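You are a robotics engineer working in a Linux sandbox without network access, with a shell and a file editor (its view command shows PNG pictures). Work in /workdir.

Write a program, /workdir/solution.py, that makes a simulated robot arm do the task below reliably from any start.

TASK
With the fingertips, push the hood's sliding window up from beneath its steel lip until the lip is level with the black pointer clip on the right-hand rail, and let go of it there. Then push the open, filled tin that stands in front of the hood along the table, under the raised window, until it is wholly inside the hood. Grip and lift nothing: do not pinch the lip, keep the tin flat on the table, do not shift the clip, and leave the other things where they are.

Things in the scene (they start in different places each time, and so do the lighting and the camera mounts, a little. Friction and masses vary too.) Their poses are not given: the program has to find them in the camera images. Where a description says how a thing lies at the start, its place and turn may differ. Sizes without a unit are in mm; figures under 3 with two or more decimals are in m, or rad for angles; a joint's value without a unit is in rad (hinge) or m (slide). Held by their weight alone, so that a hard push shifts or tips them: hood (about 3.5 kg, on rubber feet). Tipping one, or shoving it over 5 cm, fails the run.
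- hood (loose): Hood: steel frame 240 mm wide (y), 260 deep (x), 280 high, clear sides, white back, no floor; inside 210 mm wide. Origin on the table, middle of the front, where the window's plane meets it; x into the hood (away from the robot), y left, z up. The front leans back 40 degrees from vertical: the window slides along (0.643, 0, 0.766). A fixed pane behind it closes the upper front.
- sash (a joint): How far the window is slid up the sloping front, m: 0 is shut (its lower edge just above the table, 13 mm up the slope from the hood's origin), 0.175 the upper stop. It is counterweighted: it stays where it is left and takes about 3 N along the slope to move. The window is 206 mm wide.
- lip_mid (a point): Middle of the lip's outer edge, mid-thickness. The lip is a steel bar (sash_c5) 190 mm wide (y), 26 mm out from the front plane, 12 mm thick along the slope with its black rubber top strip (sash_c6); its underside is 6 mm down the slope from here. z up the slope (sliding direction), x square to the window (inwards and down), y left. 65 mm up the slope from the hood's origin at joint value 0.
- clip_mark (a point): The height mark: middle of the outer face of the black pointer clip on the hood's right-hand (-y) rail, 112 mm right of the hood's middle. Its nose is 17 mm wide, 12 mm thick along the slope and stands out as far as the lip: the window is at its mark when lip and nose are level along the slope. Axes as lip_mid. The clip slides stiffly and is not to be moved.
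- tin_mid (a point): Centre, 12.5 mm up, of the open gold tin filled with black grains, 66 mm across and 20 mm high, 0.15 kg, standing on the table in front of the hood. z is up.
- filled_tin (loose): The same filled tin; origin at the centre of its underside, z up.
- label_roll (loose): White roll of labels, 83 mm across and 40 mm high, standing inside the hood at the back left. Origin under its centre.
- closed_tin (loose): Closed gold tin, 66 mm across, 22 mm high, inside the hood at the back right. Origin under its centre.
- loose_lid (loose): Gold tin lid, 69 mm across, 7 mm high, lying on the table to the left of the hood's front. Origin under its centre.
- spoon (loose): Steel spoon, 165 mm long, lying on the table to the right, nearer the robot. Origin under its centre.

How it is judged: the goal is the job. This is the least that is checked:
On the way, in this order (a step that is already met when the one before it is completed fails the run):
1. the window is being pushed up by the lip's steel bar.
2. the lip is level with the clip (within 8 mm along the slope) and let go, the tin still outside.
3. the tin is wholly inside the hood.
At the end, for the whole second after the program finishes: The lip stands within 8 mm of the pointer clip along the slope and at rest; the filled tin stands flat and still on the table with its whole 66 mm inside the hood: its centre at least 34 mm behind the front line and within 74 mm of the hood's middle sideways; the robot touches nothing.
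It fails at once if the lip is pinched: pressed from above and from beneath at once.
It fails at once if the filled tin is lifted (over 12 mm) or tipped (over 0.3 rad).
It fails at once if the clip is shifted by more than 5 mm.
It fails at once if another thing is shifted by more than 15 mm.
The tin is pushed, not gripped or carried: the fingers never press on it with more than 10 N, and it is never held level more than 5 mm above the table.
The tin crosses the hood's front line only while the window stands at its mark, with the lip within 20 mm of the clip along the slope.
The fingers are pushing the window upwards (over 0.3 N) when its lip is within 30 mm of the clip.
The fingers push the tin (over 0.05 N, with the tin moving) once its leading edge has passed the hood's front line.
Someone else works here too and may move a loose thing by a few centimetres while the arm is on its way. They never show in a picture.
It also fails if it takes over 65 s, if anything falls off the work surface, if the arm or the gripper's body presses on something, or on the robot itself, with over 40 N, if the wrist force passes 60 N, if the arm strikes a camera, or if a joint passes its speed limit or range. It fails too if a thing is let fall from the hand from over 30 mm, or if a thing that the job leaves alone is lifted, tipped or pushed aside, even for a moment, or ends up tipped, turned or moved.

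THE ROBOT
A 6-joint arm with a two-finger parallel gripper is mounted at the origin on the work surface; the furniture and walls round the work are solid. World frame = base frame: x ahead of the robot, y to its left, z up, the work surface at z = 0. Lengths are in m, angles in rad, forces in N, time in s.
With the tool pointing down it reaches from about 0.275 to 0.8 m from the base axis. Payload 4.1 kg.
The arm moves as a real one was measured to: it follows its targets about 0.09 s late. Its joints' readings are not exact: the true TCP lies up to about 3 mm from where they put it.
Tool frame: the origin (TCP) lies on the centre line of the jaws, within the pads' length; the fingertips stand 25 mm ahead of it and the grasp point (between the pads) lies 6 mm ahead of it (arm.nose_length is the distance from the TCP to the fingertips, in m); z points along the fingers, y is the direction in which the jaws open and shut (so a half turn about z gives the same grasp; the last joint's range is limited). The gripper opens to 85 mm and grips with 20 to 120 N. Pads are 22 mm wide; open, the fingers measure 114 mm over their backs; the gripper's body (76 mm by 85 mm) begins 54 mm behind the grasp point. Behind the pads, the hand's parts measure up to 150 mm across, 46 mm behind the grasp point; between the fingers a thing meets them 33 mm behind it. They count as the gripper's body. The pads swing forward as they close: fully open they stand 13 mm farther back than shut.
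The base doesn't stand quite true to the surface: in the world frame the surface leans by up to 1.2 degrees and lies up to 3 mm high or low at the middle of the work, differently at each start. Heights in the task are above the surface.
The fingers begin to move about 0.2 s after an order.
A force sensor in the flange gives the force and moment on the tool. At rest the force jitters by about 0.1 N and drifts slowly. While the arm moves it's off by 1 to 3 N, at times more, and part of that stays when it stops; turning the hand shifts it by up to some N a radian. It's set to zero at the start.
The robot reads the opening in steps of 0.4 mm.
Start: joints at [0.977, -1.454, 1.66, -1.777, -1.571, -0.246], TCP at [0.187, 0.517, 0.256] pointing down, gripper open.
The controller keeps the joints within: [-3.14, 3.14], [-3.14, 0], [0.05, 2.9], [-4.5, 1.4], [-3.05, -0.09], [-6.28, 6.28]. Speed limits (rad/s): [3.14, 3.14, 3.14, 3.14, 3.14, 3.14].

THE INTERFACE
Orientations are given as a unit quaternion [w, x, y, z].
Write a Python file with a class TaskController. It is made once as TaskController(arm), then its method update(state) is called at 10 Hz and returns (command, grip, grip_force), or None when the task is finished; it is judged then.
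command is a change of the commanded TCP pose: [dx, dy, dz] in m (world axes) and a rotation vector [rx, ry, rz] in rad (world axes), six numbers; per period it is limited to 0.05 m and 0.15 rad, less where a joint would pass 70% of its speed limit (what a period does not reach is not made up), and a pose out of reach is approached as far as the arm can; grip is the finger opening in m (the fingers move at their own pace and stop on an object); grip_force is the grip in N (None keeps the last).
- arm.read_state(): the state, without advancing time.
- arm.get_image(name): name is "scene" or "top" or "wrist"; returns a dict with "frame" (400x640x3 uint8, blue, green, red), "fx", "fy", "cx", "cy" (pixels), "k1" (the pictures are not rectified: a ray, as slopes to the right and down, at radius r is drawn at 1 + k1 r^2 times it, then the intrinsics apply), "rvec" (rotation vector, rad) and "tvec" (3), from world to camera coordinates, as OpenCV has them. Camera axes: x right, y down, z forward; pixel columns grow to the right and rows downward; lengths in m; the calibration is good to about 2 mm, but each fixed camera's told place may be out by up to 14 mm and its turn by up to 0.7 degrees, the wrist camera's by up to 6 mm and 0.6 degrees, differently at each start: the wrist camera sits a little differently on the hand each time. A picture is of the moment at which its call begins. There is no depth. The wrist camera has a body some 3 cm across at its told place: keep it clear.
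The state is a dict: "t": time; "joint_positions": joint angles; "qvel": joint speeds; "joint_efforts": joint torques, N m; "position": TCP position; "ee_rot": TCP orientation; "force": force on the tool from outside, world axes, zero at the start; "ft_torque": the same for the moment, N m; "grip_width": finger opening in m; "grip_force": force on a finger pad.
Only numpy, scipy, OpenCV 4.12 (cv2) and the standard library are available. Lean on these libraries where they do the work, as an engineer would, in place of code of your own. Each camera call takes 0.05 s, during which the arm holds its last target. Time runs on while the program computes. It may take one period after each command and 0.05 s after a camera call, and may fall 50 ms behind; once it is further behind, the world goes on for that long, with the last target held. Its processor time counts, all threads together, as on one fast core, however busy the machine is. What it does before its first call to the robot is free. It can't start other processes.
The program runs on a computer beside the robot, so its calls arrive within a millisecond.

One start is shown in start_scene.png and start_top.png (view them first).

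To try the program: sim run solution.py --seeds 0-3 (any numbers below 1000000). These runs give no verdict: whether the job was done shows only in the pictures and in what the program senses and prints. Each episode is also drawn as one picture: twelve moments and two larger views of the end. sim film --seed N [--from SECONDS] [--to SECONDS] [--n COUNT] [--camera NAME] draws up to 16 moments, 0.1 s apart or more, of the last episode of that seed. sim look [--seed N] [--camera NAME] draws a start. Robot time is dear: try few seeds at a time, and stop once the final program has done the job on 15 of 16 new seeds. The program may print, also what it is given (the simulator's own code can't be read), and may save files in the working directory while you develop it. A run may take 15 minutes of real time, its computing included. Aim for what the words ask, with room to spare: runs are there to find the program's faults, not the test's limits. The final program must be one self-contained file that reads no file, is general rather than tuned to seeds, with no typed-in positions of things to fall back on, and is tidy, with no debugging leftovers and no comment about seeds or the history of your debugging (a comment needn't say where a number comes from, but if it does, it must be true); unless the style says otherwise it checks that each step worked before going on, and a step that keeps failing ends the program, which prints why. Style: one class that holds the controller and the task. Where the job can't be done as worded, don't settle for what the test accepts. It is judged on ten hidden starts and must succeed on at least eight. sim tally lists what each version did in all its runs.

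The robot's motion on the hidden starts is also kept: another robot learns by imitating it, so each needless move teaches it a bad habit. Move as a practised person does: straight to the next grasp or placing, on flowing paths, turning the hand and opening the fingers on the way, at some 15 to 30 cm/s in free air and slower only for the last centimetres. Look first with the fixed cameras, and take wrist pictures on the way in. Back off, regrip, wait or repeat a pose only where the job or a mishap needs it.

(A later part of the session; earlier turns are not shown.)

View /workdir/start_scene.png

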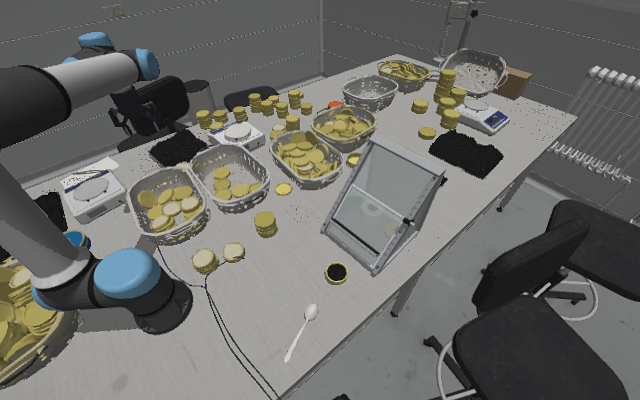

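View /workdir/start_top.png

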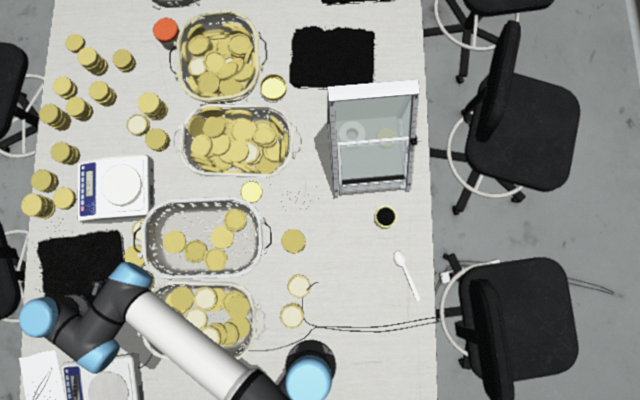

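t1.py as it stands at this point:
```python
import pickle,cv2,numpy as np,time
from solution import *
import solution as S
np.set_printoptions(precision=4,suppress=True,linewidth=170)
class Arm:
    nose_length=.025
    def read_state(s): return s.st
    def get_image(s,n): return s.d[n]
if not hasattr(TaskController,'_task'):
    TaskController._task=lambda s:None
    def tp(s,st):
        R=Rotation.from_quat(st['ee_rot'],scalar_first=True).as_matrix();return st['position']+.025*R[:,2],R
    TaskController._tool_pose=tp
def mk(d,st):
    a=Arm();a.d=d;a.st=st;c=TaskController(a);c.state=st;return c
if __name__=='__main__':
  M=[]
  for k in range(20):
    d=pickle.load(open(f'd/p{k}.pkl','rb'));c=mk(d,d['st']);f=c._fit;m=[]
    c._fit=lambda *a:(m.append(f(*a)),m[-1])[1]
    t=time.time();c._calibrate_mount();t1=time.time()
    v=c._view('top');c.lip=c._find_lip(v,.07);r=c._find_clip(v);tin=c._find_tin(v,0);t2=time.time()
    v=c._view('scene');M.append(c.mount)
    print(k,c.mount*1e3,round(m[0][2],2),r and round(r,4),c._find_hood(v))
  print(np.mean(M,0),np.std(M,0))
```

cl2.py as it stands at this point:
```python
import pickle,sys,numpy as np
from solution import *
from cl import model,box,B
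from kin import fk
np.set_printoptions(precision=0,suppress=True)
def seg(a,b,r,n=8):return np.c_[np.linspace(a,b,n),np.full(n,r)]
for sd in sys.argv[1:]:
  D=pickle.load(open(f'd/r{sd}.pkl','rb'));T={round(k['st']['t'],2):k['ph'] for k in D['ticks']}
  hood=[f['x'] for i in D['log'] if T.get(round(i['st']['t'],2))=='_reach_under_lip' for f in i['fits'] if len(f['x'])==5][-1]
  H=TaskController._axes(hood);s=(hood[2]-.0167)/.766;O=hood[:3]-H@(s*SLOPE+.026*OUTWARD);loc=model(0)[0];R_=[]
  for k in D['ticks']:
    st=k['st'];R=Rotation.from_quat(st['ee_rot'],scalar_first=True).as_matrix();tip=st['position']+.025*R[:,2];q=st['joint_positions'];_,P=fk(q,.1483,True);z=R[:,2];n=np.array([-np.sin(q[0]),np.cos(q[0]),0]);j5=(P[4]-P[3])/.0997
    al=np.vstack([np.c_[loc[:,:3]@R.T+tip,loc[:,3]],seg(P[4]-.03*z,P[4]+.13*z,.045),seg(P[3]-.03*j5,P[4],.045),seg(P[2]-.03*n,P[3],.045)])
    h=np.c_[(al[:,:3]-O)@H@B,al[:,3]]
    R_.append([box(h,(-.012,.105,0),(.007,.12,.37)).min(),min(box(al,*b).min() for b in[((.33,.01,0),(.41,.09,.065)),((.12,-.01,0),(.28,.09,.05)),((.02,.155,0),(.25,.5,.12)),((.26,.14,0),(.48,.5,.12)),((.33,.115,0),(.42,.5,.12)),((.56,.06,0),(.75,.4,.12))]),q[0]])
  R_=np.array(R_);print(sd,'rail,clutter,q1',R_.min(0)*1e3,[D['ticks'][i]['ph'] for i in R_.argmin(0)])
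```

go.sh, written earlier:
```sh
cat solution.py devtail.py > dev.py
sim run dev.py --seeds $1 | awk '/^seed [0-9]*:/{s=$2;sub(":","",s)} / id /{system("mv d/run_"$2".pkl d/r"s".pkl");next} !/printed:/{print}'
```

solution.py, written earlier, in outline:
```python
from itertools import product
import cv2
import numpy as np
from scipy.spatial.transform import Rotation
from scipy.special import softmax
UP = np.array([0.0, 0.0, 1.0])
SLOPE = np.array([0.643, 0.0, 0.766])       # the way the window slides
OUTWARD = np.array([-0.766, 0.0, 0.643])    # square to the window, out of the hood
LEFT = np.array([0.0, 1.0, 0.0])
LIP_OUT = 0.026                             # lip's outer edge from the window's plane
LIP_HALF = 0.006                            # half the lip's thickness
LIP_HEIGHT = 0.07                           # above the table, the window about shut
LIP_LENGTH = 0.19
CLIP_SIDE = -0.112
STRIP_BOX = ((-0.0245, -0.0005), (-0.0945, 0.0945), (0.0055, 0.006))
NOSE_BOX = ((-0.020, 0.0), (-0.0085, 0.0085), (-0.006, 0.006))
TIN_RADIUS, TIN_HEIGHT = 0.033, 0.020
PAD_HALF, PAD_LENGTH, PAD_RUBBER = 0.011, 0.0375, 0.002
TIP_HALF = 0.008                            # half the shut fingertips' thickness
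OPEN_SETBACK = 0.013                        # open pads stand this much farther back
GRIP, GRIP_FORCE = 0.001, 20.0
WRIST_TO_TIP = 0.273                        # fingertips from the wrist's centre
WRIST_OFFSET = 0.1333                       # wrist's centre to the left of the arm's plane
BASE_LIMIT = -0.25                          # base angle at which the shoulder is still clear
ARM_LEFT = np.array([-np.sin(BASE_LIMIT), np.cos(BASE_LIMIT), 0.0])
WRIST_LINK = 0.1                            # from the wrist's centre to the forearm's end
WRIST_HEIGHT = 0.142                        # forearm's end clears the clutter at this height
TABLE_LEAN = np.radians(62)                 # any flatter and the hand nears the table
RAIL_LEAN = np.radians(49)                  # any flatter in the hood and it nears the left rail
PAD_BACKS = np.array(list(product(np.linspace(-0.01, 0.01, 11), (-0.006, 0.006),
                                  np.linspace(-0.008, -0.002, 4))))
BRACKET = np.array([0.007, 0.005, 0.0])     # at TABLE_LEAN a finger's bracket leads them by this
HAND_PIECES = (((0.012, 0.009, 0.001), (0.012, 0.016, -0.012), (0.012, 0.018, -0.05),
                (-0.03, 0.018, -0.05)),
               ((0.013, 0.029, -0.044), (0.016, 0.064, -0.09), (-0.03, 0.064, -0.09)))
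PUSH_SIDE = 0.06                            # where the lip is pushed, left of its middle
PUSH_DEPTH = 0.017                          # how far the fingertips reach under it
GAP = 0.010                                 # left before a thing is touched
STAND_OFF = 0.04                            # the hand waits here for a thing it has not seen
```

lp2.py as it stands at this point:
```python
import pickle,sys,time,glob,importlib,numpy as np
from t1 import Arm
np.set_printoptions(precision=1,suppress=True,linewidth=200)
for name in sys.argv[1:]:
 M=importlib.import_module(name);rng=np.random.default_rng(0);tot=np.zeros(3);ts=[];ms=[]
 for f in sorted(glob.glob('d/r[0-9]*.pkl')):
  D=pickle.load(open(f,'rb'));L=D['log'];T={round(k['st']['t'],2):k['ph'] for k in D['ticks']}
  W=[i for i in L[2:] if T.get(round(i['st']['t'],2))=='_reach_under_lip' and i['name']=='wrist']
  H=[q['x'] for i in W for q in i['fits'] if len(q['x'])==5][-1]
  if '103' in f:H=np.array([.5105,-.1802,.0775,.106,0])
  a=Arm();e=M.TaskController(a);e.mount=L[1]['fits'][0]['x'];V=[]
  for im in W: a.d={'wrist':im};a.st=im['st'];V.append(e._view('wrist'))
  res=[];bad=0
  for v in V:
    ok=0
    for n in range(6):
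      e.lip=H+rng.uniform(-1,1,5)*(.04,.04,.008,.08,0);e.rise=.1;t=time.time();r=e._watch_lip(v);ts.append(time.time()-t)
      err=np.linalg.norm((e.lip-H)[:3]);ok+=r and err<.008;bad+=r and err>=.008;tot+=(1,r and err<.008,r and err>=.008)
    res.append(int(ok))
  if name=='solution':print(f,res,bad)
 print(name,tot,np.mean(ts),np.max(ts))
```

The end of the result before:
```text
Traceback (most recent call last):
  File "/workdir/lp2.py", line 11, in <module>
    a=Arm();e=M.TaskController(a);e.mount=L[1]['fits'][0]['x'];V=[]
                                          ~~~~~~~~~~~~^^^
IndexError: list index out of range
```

```bash
cd /workdir && sed -i "s/^  W=\[i for/  if len(L)<9 or not L[1]['fits']:continue\n  W=[i for/" lp2.py && OMP_NUM_THREADS=1 python3 lp2.py v21 solution
```

```text
v21 [708. 534.  52.] 0.02514963331869093 0.043074607849121094
d/r0.pkl [5, 5, 6, 6, 6] 2
d/r1.pkl [4, 6, 6, 5, 6] 3
d/r10.pkl [5, 5, 6, 6, 5] 3
d/r103.pkl [5, 2, 6, 6, 6, 6, 5] 6
d/r11.pkl [6, 6, 6, 5, 6] 1
d/r12.pkl [4, 6, 6, 6, 6] 2
d/r13.pkl [5, 6, 6, 6, 6] 1
d/r14.pkl [3, 5, 6, 6, 5] 5
d/r15.pkl [5, 6, 5, 6, 6] 2
d/r16.pkl [3, 5, 6, 5, 4] 7
d/r17.pkl [5, 5, 6, 6, 6] 2
d/r18.pkl [4, 5, 6, 6, 6] 3
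d/r19.pkl [5, 4, 6, 6, 6, 6] 3
d/r2.pkl [6, 5, 6, 5, 6] 2
d/r20.pkl [3, 5, 5, 6, 6] 5
d/r21.pkl [5, 6, 6, 6, 6] 1
d/r22.pkl [4, 6, 6, 6, 5] 3
d/r3.pkl [4, 6, 6, 6, 6] 2
d/r4.pkl [0, 3, 6, 6, 6] 9
d/r5.pkl [5, 6, 5, 6, 6] 2
d/r6.pkl [5, 5, 6, 6, 6] 2
d/r8.pkl [5, 5, 6, 6, 5] 3
d/r9.pkl [4, 4, 5, 6, 6] 5
solution [708. 634.  74.] 0.03944724932902277 0.05896878242492676
```

```bash
cd /workdir && python3 - <<'E'
s=open('lp2.py').read()
s=s.replace("      e.lip=H+","      e.ms=[];e._fit=lambda *a,f=M.TaskController._fit:(e.ms.append(f(e,*a)),e.ms[-1])[1]\n      e.lip=H+").replace("    res.append","      if r and err>.008 and len(res)>0:print('   ',f,len(res),(e.lip-H)*1e3,[round(float(m[1]),2) for m in e.ms[:-1]])\n    res.append").replace("  if name=='solution':print(f,res,bad)\n","")
open('lp3.py','w').write(s)
E
OMP_NUM_THREADS=1 python3 lp3.py solution
```

```text
    d/r0.pkl 1 [  3.1  -6.6 -10.2  14.5  -4.6] [1.0]
    d/r1.pkl 3 [ -3.2  11.7   8.6 -15.2 -15.7] [0.98]
    d/r10.pkl 1 [ -5.9  12.7  11.1 -16.6   1.5] [0.88]
    d/r10.pkl 4 [ -2.   13.7   8.6 -13.1 -18. ] [0.86]
    d/r103.pkl 1 [-3.8  5.6  4.4 -6.9 -3.4] [0.91]
    d/r103.pkl 1 [-4.6  7.6  6.3 -3.5  0.6] [0.91]
    d/r103.pkl 1 [-4.2  6.9  5.6 -0.4  2. ] [0.25, 0.91]
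    d/r103.pkl 1 [-4.3  7.1  5.8 -0.2  2.5] [0.56, 0.91]
    d/r103.pkl 6 [-1.8 10.5  4.9 -0.  -7.7] [0.14, 0.78]
    d/r11.pkl 3 [-4.2 15.  13.2 -2.6 -6.9] [0.47, 0.95]
    d/r14.pkl 1 [-3.8  7.1  3.9 -2.3 -2.7] [0.07, 0.93]
    d/r14.pkl 4 [  4.7 -14.1 -10.4  -1.8  -0.9] [0.23, 0.76]
    d/r15.pkl 2 [  0.5  -9.4  -8.5 -28.4 -28.7] [0.9]
    d/r16.pkl 1 [ -4.3   5.8   5.  -22.5 -12.5] [0.9]
    d/r16.pkl 3 [ -3.3  10.7   6.1   0.1 -11.5] [0.85]
    d/r16.pkl 4 [-3.1  9.9  7.5 -1.8 -3.2] [0.28, 0.96]
    d/r16.pkl 4 [ -2.6   9.8   5.9  -8.5 -16.7] [0.96]
    d/r17.pkl 1 [-4.9  6.7  7.4 10.4  9. ] [0.93]
    d/r18.pkl 1 [ -6.1   6.6   8.4 -20.6  -8.1] [0.85]
    d/r19.pkl 1 [ -4.9  17.6  10.8 -10.1  -8.1] [0.27, 0.8]
    d/r19.pkl 1 [-4.2 14.3  8.7 -8.8 -6.8] [0.34, 0.83]
    d/r2.pkl 1 [ 0.9 -7.  -4.8 32.4 11.4] [0.88]
    d/r2.pkl 3 [-3.2 14.4  8.1 -1.1 -0.6] [0.22, 0.84]
    d/r20.pkl 1 [-5.3  8.7  4.9  2.4 -2.1] [0.4, 0.93]
    d/r20.pkl 2 [ 1.8 -5.9 -8.8 28.8 -1.2] [0.89]
    d/r22.pkl 4 [ -1.6  11.6   5.7   1.8 -14.3] [0.88]
    d/r4.pkl 1 [-4.4  7.1  5.6  0.3  4.4] [0.23, 0.93]
    d/r4.pkl 1 [  3.8  -6.   -9.7  -3.4 -12.2] [0.97]
    d/r4.pkl 1 [-4.4  6.6  5.8 28.  23.5] [1.0]
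    d/r5.pkl 2 [ -1.9   9.9   3.2  -5.2 -19.1] [0.9]
    d/r6.pkl 1 [ -3.8   7.2   4.9 -16.9  -4.4] [0.93]
    d/r8.pkl 1 [  4.1 -16.8 -13.5  18.1  -8.2] [0.98]
    d/r8.pkl 4 [-1.6  9.   5.  -0.9 -1.1] [0.14, 0.8]
    d/r9.pkl 1 [-2.9 15.8  9.4 19.2 26.4] [0.93]
    d/r9.pkl 1 [-1.8  8.5  4.7  6.7 12.4] [0.35, 0.93]
    d/r9.pkl 2 [-1.8  7.9  5.3  4.6 13.5] [0.07, 0.93]
solution [708. 634.  74.] 0.03790572403514453 0.06920790672302246
```

```bash
cd /workdir && cat > lp4.py <<'E'
import pickle,sys,time,glob,importlib,numpy as np
from t1 import Arm
np.set_printoptions(precision=1,suppress=True,linewidth=200)
for name in sys.argv[1:]:
 M=importlib.import_module(name);rng=np.random.default_rng(0);E={0:[],1:[],2:[]}
 for f in sorted(glob.glob('d/r[0-9]*.pkl')):
  D=pickle.load(open(f,'rb'));L=D['log'];T={round(k['st']['t'],2):k['ph'] for k in D['ticks']}
  if len(L)<9 or not L[1]['fits']:continue
  W=[i for i in L[2:] if T.get(round(i['st']['t'],2))=='_reach_under_lip' and i['name']=='wrist']
  H=[q['x'] for i in W for q in i['fits'] if len(q['x'])==5][-1]
  if '103' in f:H=np.array([.5105,-.1802,.0775,.106,0])
  a=Arm();e=M.TaskController(a);e.mount=L[1]['fits'][0]['x'];V=[]
  for im in W: a.d={'wrist':im};a.st=im['st'];V.append(e._view('wrist'))
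  a.d={'top':L[0]};a.st=L[0]['st'];e._find_all(e._view('top'));H0=e.lip.copy();r0=e.rise
  for mode in(0,1,1,1,2,2,2):
    e.lip=H0.copy();e.rise=r0
    for k,v in enumerate(V):
      if (mode==1 and k==0) or(mode==2 and k==len(V)-2):e.lip=e.lip+rng.uniform(-1,1,5)*(.035,.035,0,.08,0)
      r=e._watch_lip(v)
    E[mode].append((e.lip-H)[:3]*1e3)
    if np.linalg.norm(E[mode][-1])>4:print('  ',f,mode,E[mode][-1],r)
 print(name,{m:(np.mean(v,0),np.std(v,0)) for m,v in E.items()})
E
OMP_NUM_THREADS=1 python3 lp4.py v21 solution
```

```text
   d/r103.pkl 0 [ 5.1 22.5 -6.9] False
   d/r103.pkl 1 [35.  55.2 -6.9] False
   d/r103.pkl 1 [37.1 -2.1 -6.9] False
   d/r103.pkl 2 [ 13.1 -10.5  -6.9] False
   d/r103.pkl 2 [ 6.  52.5 -6.9] False
   d/r17.pkl 2 [1.  3.9 5.6] False
   d/r2.pkl 1 [38.4 17.9 -2.7] False
   d/r2.pkl 1 [-6.1 30.6 -2.7] False
   d/r2.pkl 2 [ 34.  -18.5  -1.3] False
   d/r2.pkl 2 [31.7 13.2 -1.3] False
   d/r2.pkl 2 [23.2 17.5 -1.3] False
   d/r20.pkl 2 [ 11.5 -18.4   0.5] False
   d/r20.pkl 2 [21.7  2.   0.5] False
   d/r8.pkl 1 [-11.5  20.8 -10. ] False
   d/r8.pkl 1 [-22.5 -27.5 -10. ] False
   d/r8.pkl 2 [-1.   3.   3.8] True
   d/r8.pkl 2 [ 27.5 -34.3  -4. ] False
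   d/r9.pkl 0 [ 0.5 -3.5 -3. ] True
   d/r9.pkl 2 [-31.8   2.4  -7.2] False
   d/r9.pkl 2 [-10.5 -27.1  -7.2] False
   d/r9.pkl 2 [-27.7   7.3  -7.2] False
v21 {0: (array([ 0.2,  0.8, -0.4]), array([1.1, 4.7, 1.5])), 1: (array([ 1. ,  1.3, -0.6]), array([8.2, 8.9, 2.1])), 2: (array([ 1.4, -0.1, -0.5]), array([9.3, 9.4, 2.2]))}
   d/r11.pkl 2 [-2.5 12.7 10.5] True
   d/r9.pkl 1 [ 0.5 -3.2 -2.8] True
   d/r9.pkl 1 [ 0.5 -3.2 -2.8] True
solution {0: (array([ 0.1, -0.2, -0.2]), array([0.2, 0.6, 0.8])), 1: (array([ 0. , -0.1, -0.1]), array([0.2, 0.8, 0.9])), 2: (array([0. , 0.1, 0. ]), array([0.4, 1.6, 1.5]))}
```

```bash
cd /workdir && md5sum solution.py && sim run solution.py --seeds 103-107
```

```text
cac0a8d2e6e0b600d2c8a93c5c9aca6c  solution.py
seed 103: ran (11.5 s)
  peaks (forces smoothed over 0.04 s; joint_speed as a share of its limit): {'wrist_N': 4.27, 'joint_speed': 0.41}
  printed:
    Done: lip +0.1 mm from the clip, tin's centre 52 mm inside and +1 mm to the left.
seed 104: ran (11.55 s)
  peaks (forces smoothed over 0.04 s; joint_speed as a share of its limit): {'wrist_N': 4.64, 'joint_speed': 0.35}
  printed:
    Done: lip -0.4 mm from the clip, tin's centre 54 mm inside and -13 mm to the left.
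seed 105: ran (11.55 s)
  peaks (forces smoothed over 0.04 s; joint_speed as a share of its limit): {'wrist_N': 4.51, 'joint_speed': 0.36}
  printed:
    Done: lip +0.3 mm from the clip, tin's centre 53 mm inside and -14 mm to the left.
seed 106: ran (11.55 s)
  peaks (forces smoothed over 0.04 s; joint_speed as a share of its limit): {'wrist_N': 4.65, 'joint_speed': 0.34}
  printed:
    Done: lip +0.3 mm from the clip, tin's centre 51 mm inside and -24 mm to the left.
seed 107: ran (11.7 s)
  peaks (forces smoothed over 0.04 s; joint_speed as a share of its limit): {'wrist_N': 4.61, 'joint_speed': 0.4}
  printed:
    Done: lip +0.0 mm from the clip, tin's centre 52 mm inside and -7 mm to the left.
seed 103 drawn, picture: /workdir/pics/film_92_103.png
seed 104 drawn, picture: /workdir/pics/film_92_104.png
seed 105 drawn, picture: /workdir/pics/film_92_105.png
seed 106 drawn, picture: /workdir/pics/film_92_106.png
seed 107 drawn, picture: /workdir/pics/film_92_107.png
5 run
```

```bash
cd /workdir && cat > ends.py <<'E'
import sys,glob,cv2,numpy as np
F=[]
for s in sys.argv[1:]:
    im=cv2.imread(sorted(glob.glob(f'pics/film_*_{s}.png'),key=lambda p:int(p.split('_')[1]))[-1])
    f=np.hstack([cv2.resize(im[675:,:600],(480,360),interpolation=cv2.INTER_AREA),cv2.resize(im[760:1000,830:1070],(360,360),interpolation=cv2.INTER_CUBIC)])
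    cv2.putText(f,s,(490,30),0,1,(0,0,255),2);F.append(f)
if len(F)%2:F.append(F[0]*0)
cv2.imwrite('d/s.png',np.vstack([np.hstack(F[i:i+2]) for i in range(0,len(F),2)]))
E
python3 ends.py 103 104 105 106 107
```

View /workdir/d/s.png

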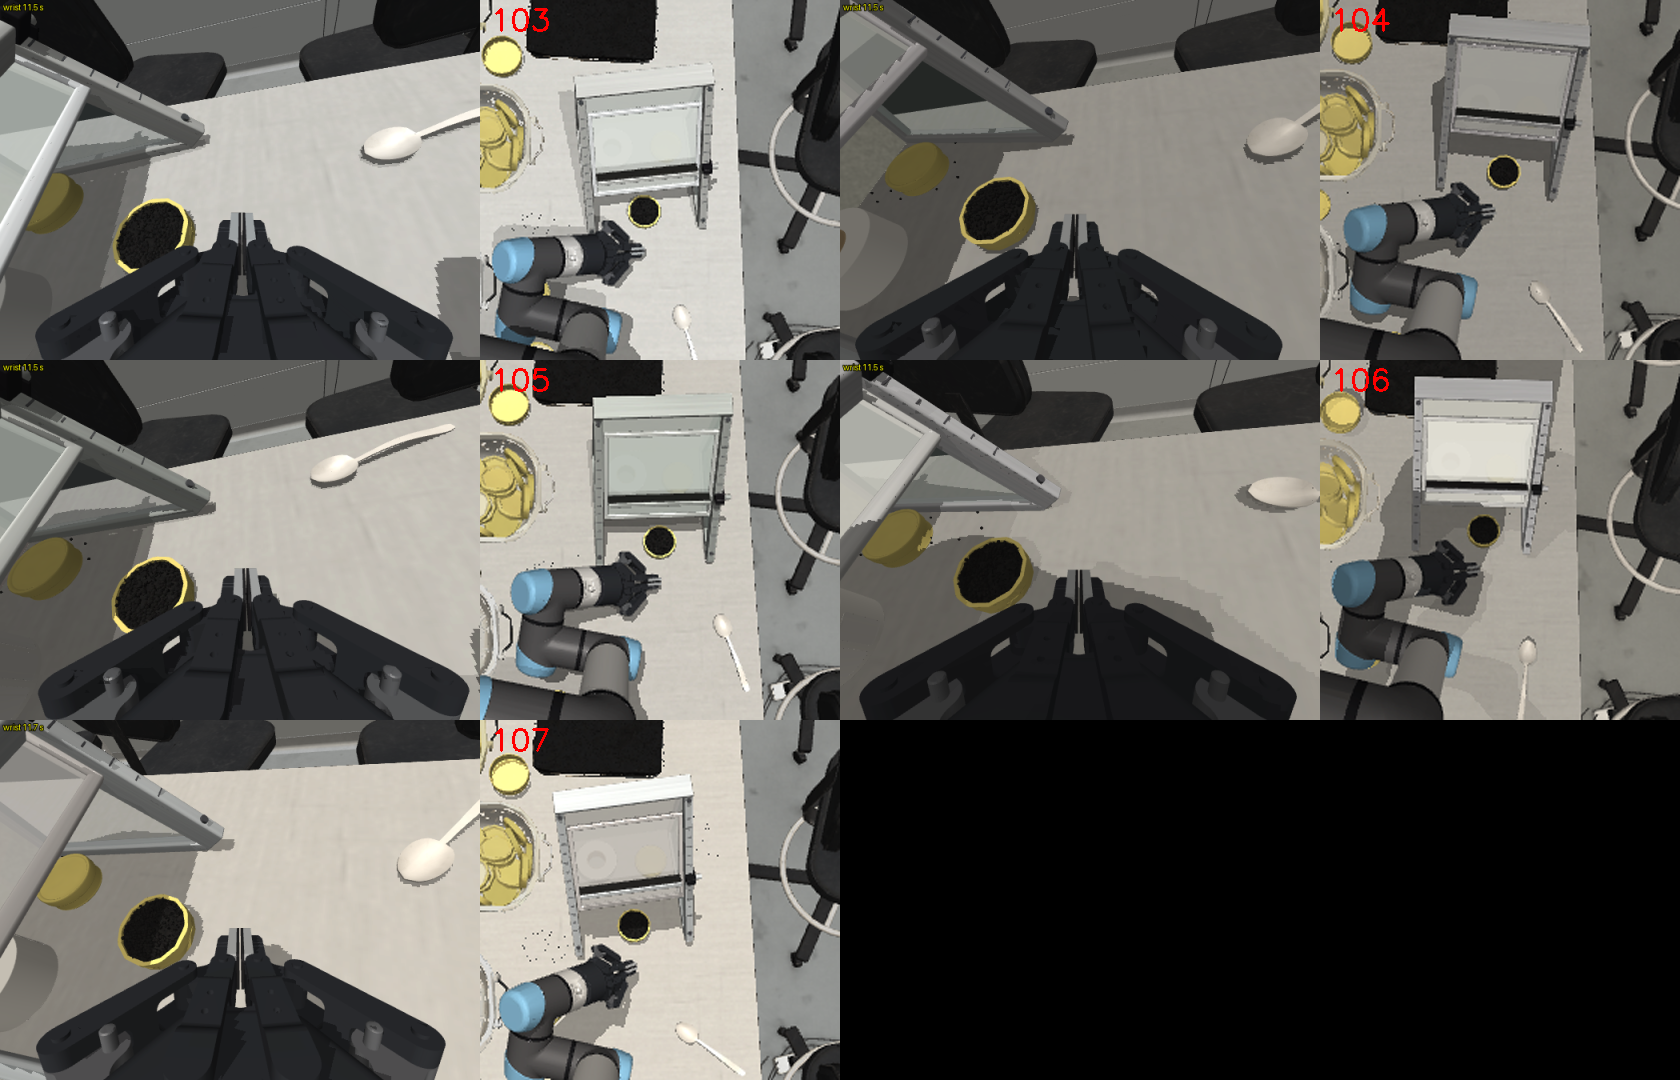

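```bash
cd /workdir && bash go.sh 103-103 && cat > fl.py <<'E'
import pickle,sys,cv2,numpy as np
from solution import *
F=[]
for sd in sys.argv[1:]:
  D=pickle.load(open(f'd/r{sd}.pkl','rb'));T={round(k['st']['t'],2):k['ph'] for k in D['ticks']};L=D['log']
  hood=[f['x'] for i in L if T.get(round(i['st']['t'],2))=='_reach_under_lip' for f in i['fits'] if len(f['x'])==5 and f['match']>.7][-1]
  c=TaskController(None);c.hood=hood;A=c._axes(hood)
  tin=L[-3]['fits'][-1]['x'];d,s=c._in_hood(tin);o=tin-A@(d,s,0);print(sd,d,s,tin)
  W=[i for i in L if T.get(round(i['st']['t'],2))=='_reach_under_lip']
  row=[]
  for im in (W[2],L[-3],L[-2]):
    v=im['cam'];f=cv2.undistort(im['frame'],v['K'],np.array([im['k1'],0,0,0]));k=3 if im['name']=='top' else 1.5
    f=cv2.resize(f,None,fx=k,fy=k,interpolation=cv2.INTER_CUBIC);pr=lambda b:(((TaskController._project(v,np.array(b))+.5)*k-.5)*16).astype(np.int32)
    cv2.polylines(f,[pr([o+A@(0,y,0) for y in(-.12,.12)])],False,(0,0,255),1,cv2.LINE_AA,4)
    for y in(-.105,.105,-.12,.12):cv2.polylines(f,[pr([o+A@(.05,y,0),o+A@(0,y,0),o+A@(SLOPE*.05+(0,y,0))])],False,(0,160,0),1,cv2.LINE_AA,4)
    if im is not W[2]:cv2.polylines(f,[pr(c._tin_shape(tin)[0][24:])],True,(255,0,0),1,cv2.LINE_AA,4)
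    x,y=pr([o])[0]//16;f=cv2.copyMakeBorder(f,300,300,300,300,0);F.append(f[y+50:y+550,x:x+600])
cv2.imwrite('d/s.png',np.vstack([np.hstack(F[i:i+3]) for i in range(0,len(F),3)]))
E
python3 fl.py 103 21; python3 cl2.py 103
```

View /workdir/d/s.png

```text
seed 103: ran (11.6 s)
  peaks (forces smoothed over 0.04 s; joint_speed as a share of its limit): {'wrist_N': 4.27, 'joint_speed': 0.41}
    Done: lip +0.1 mm from the clip, tin's centre 52 mm inside and +1 mm to the left.
seed 103 drawn, picture: /workdir/pics/film_93_103.png
1 run
103 0.0531630933266347 0.001166144897085557 [ 0.53036479 -0.17671836 -0.00150048]
21 0.054768655355855414 -0.035969468520519715 [ 6.04359936e-01 -1.60415079e-01  1.46964618e-04]
103 rail,clutter,q1 [   8.   15. -251.] ['_withdraw', '_push_tin', '_withdraw']
```

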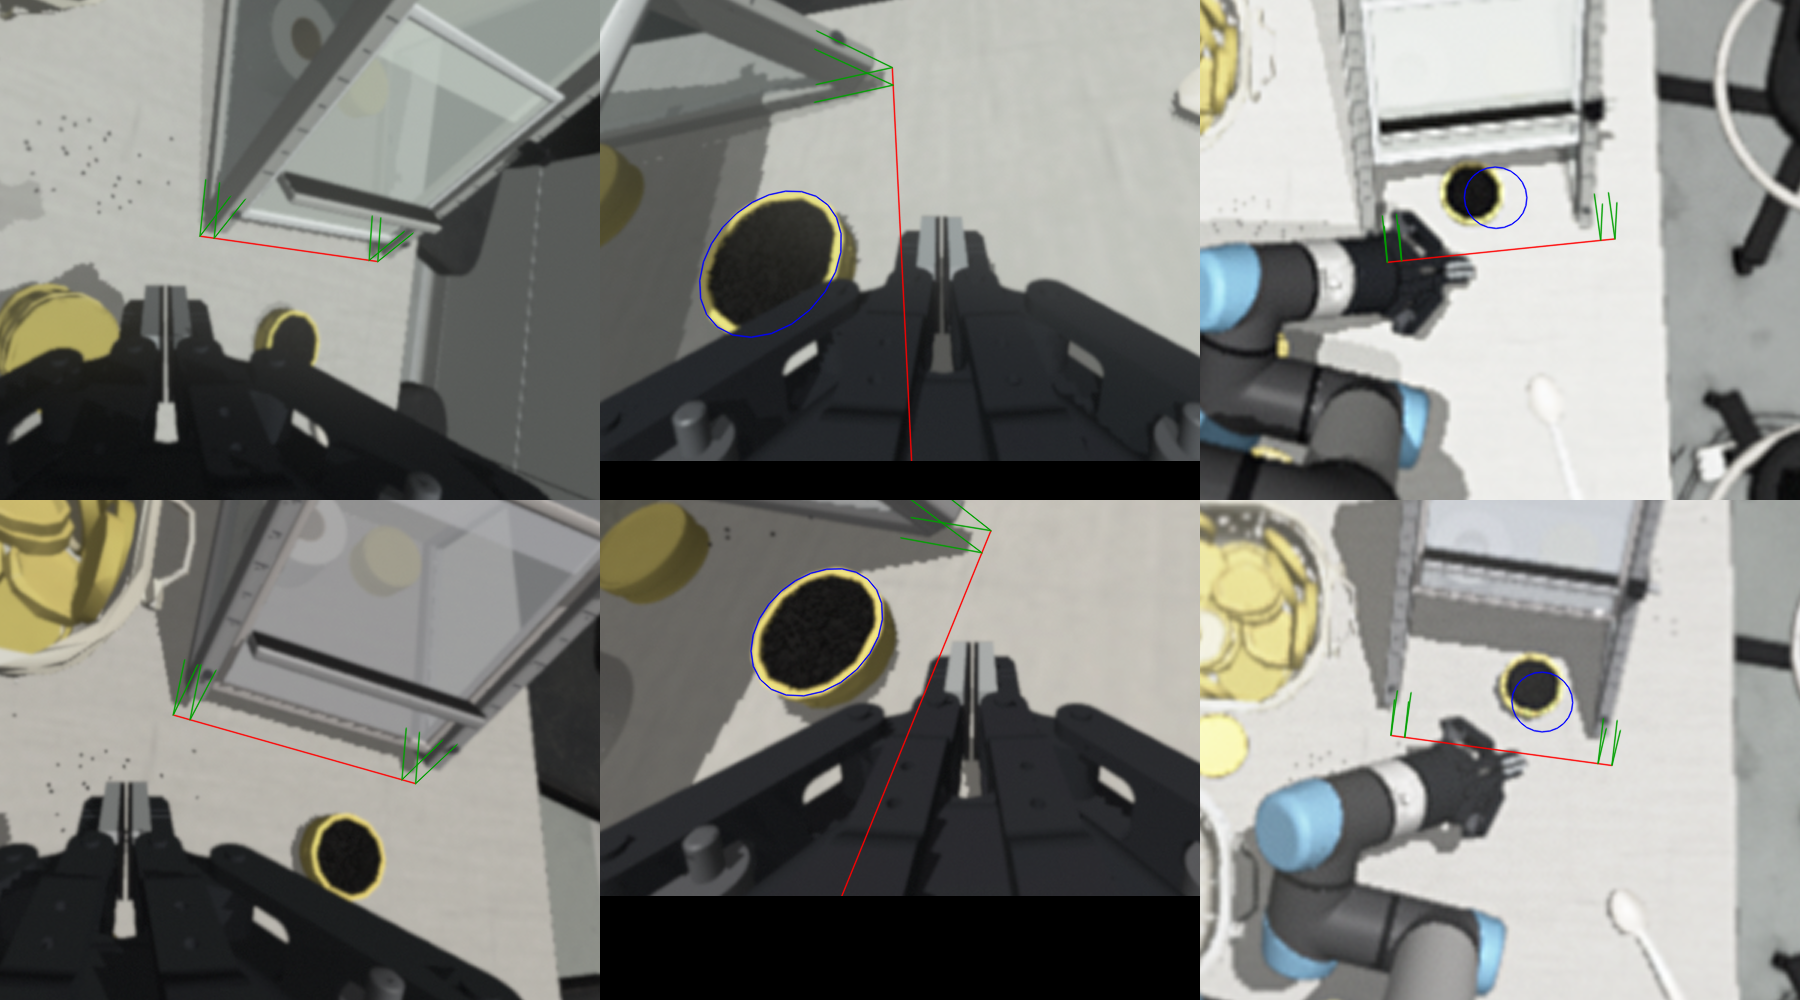

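```bash
cd /workdir && sim run solution.py --seeds 108-113 | grep -v -e printed -e drawn; python3 ends.py 108 109 110 111 112 113
```

View /workdir/d/s.png

```text
seed 108: ran (11.5 s)
  peaks (forces smoothed over 0.04 s; joint_speed as a share of its limit): {'wrist_N': 5.24, 'joint_speed': 0.4}
    Done: lip -0.1 mm from the clip, tin's centre 53 mm inside and +14 mm to the left.
seed 109: ran (11.25 s)
  peaks (forces smoothed over 0.04 s; joint_speed as a share of its limit): {'wrist_N': 4.65, 'joint_speed': 0.32}
    Done: lip +0.1 mm from the clip, tin's centre 51 mm inside and -4 mm to the left.
seed 110: ran (12.0 s)
  peaks (forces smoothed over 0.04 s; joint_speed as a share of its limit): {'wrist_N': 5.96, 'joint_speed': 0.35}
    Done: lip +0.2 mm from the clip, tin's centre 52 mm inside and -2 mm to the left.
seed 111: ran (11.45 s)
  peaks (forces smoothed over 0.04 s; joint_speed as a share of its limit): {'wrist_N': 4.45, 'joint_speed': 0.38}
    Done: lip -0.8 mm from the clip, tin's centre 53 mm inside and -4 mm to the left.
seed 112: ran (11.75 s)
  peaks (forces smoothed over 0.04 s; joint_speed as a share of its limit): {'wrist_N': 4.26, 'joint_speed': 0.41}
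    Done: lip -0.1 mm from the clip, tin's centre 52 mm inside and +3 mm to the left.
seed 113: ran (11.2 s)
  peaks (forces smoothed over 0.04 s; joint_speed as a share of its limit): {'wrist_N': 4.66, 'joint_speed': 0.29}
    Done: lip -0.0 mm from the clip, tin's centre 52 mm inside and +29 mm to the left.
6 run
```

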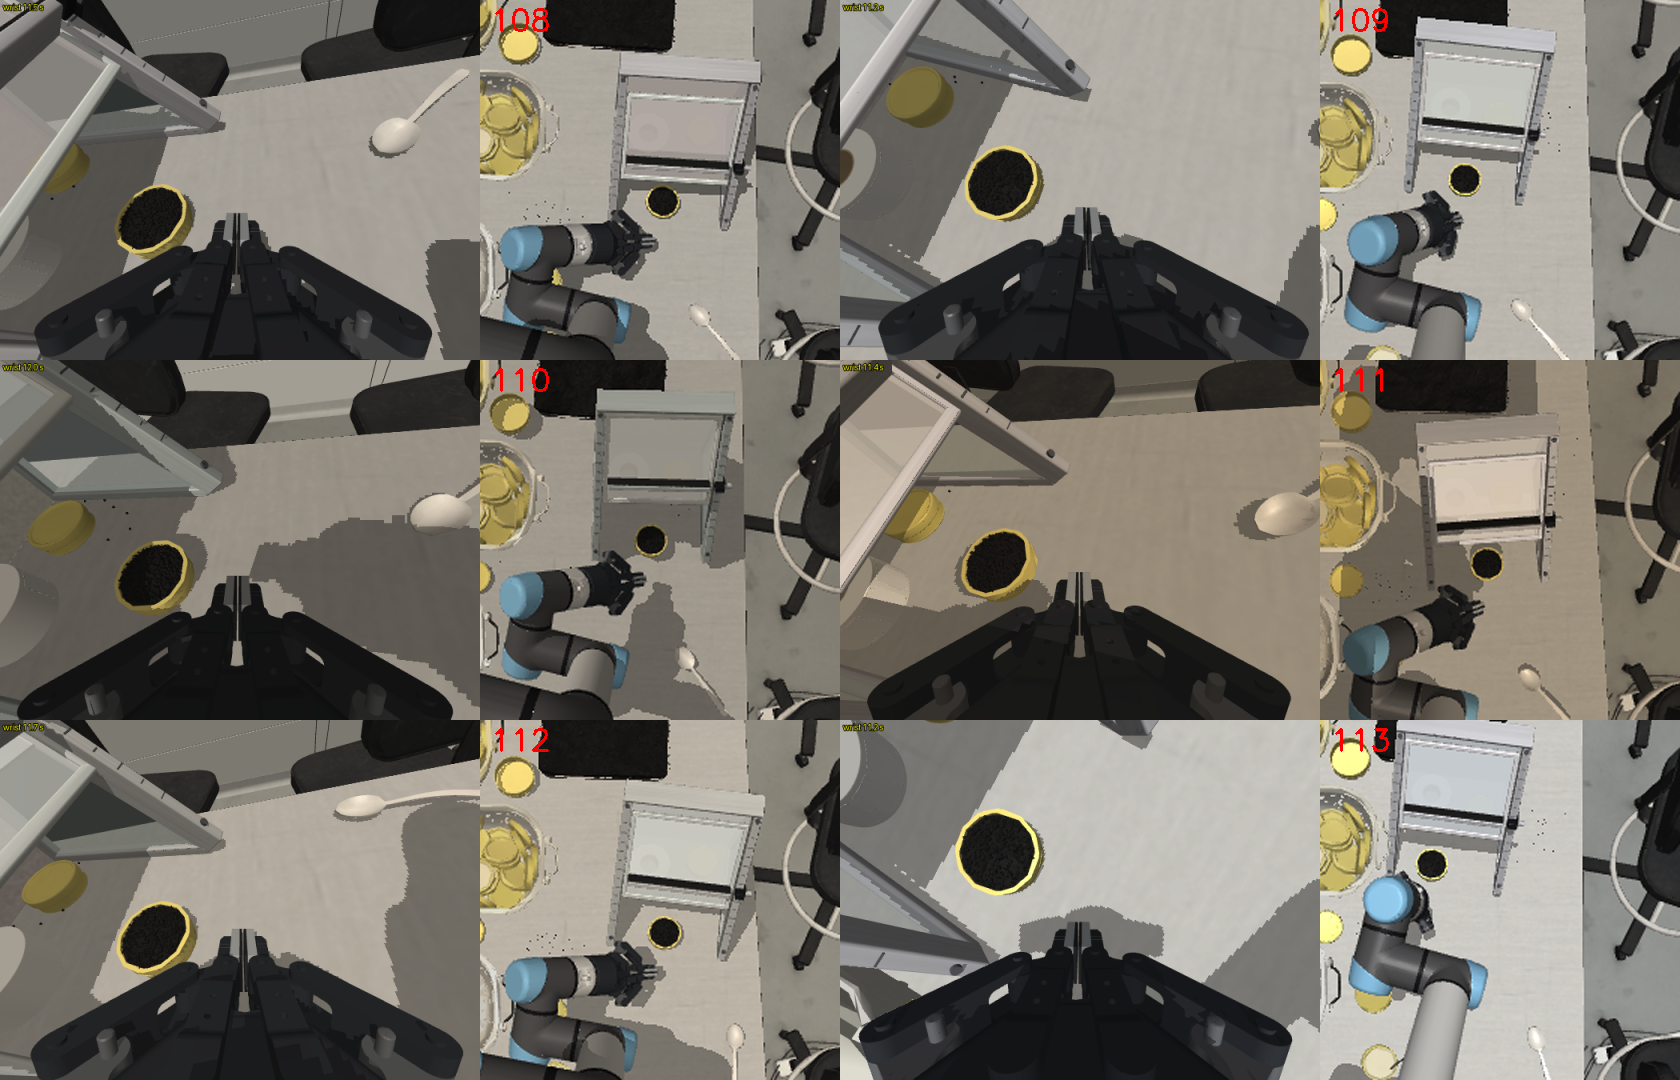

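```bash
cd /workdir && sim run solution.py --seeds 114-119 | grep -v -e printed -e drawn; python3 ends.py 114 115 116 117 118 119; sim tally | tail -6
```

View /workdir/d/s.png

```text
seed 114: ran (11.95 s)
  peaks (forces smoothed over 0.04 s; joint_speed as a share of its limit): {'wrist_N': 4.27, 'joint_speed': 0.4}
    Done: lip +0.3 mm from the clip, tin's centre 54 mm inside and +15 mm to the left.
seed 115: ran (11.8 s)
  peaks (forces smoothed over 0.04 s; joint_speed as a share of its limit): {'wrist_N': 4.36, 'joint_speed': 0.47}
    Done: lip -1.3 mm from the clip, tin's centre 54 mm inside and +16 mm to the left.
seed 116: ran (11.85 s)
  peaks (forces smoothed over 0.04 s; joint_speed as a share of its limit): {'wrist_N': 4.26, 'joint_speed': 0.42}
    Done: lip +0.2 mm from the clip, tin's centre 56 mm inside and +13 mm to the left.
seed 117: ran (11.3 s)
  peaks (forces smoothed over 0.04 s; joint_speed as a share of its limit): {'wrist_N': 4.69, 'joint_speed': 0.36}
    Done: lip -0.0 mm from the clip, tin's centre 52 mm inside and -5 mm to the left.
seed 118: ran (11.3 s)
  peaks (forces smoothed over 0.04 s; joint_speed as a share of its limit): {'wrist_N': 4.27, 'joint_speed': 0.36}
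    Done: lip -0.5 mm from the clip, tin's centre 52 mm inside and +26 mm to the left.
seed 119: ran (11.65 s)
  peaks (forces smoothed over 0.04 s; joint_speed as a share of its limit): {'wrist_N': 4.35, 'joint_speed': 0.34}
    Done: lip +0.1 mm from the clip, tin's centre 54 mm inside and +6 mm to the left.
6 run
version 19, dev.py: 2 runs, on seeds 22-23; peak wrist force 5 N, highest fall 0 mm, largest shift of a thing to be left alone 0 mm
version 20, dev.py: 2 runs, on seeds 21,23; peak wrist force 5 N, highest fall 0 mm, largest shift of a thing to be left alone 0 mm
version 21, dev.py: 2 runs, on seeds 21,103; peak wrist force 5 N, highest fall 0 mm, largest shift of a thing to be left alone 0 mm
version 22, solution.py: 4 runs, on seeds 100-103; peak wrist force 7 N, highest fall 0 mm, largest shift of a thing to be left alone 0 mm
version 23, solution.py as it stands: 17 runs, on seeds 103-119; peak wrist force 6 N, highest fall 0 mm, largest shift of a thing to be left alone 0 mm
version 24, dev.py: 1 runs, on seeds 103; peak wrist force 4 N, highest fall 0 mm, largest shift of a thing to be left alone 0 mm
```

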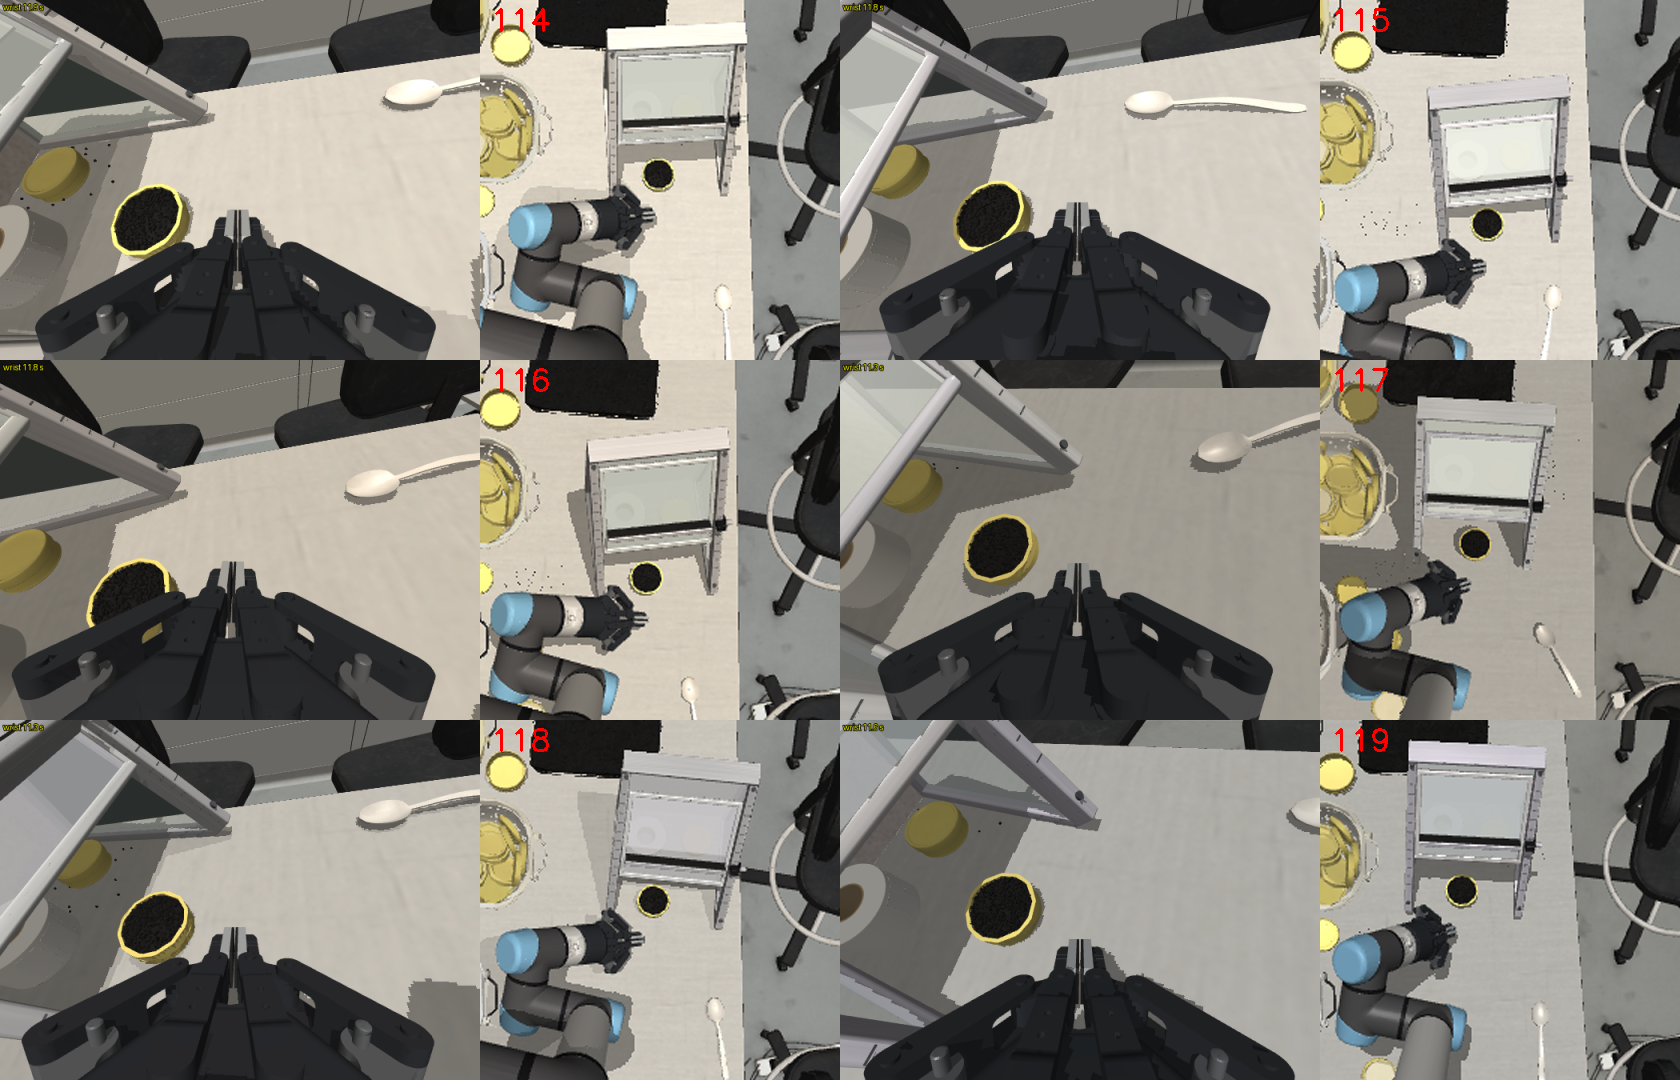

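```bash
cd /workdir && md5sum solution.py; wc -l solution.py; grep -n -i -E "seed|debug|open\(|pickle|print\(|^import|^from|^class|^def " solution.py; for n in $(grep -oE "^[A-Z_]+(, [A-Z_]+)* =" solution.py | tr -d ',=' ) $(grep -oE "def _[a-z_]+" solution.py | cut -c5-); do [ $(grep -cw -- $n solution.py) -lt 2 ] && echo unused $n; done; true
```

```text
cac0a8d2e6e0b600d2c8a93c5c9aca6c  solution.py
675 solution.py
9:from itertools import product
11:import cv2
12:import numpy as np
13:from scipy.spatial.transform import Rotation
14:from scipy.special import softmax
72:class TaskController:
93:            print(f"Stopped at {state['t']:.1f} s: {why}")
565:                print(f"Done: lip {-1e3 * self.rise:+.1f} mm from the clip, tin's centre"
unused __init__
```

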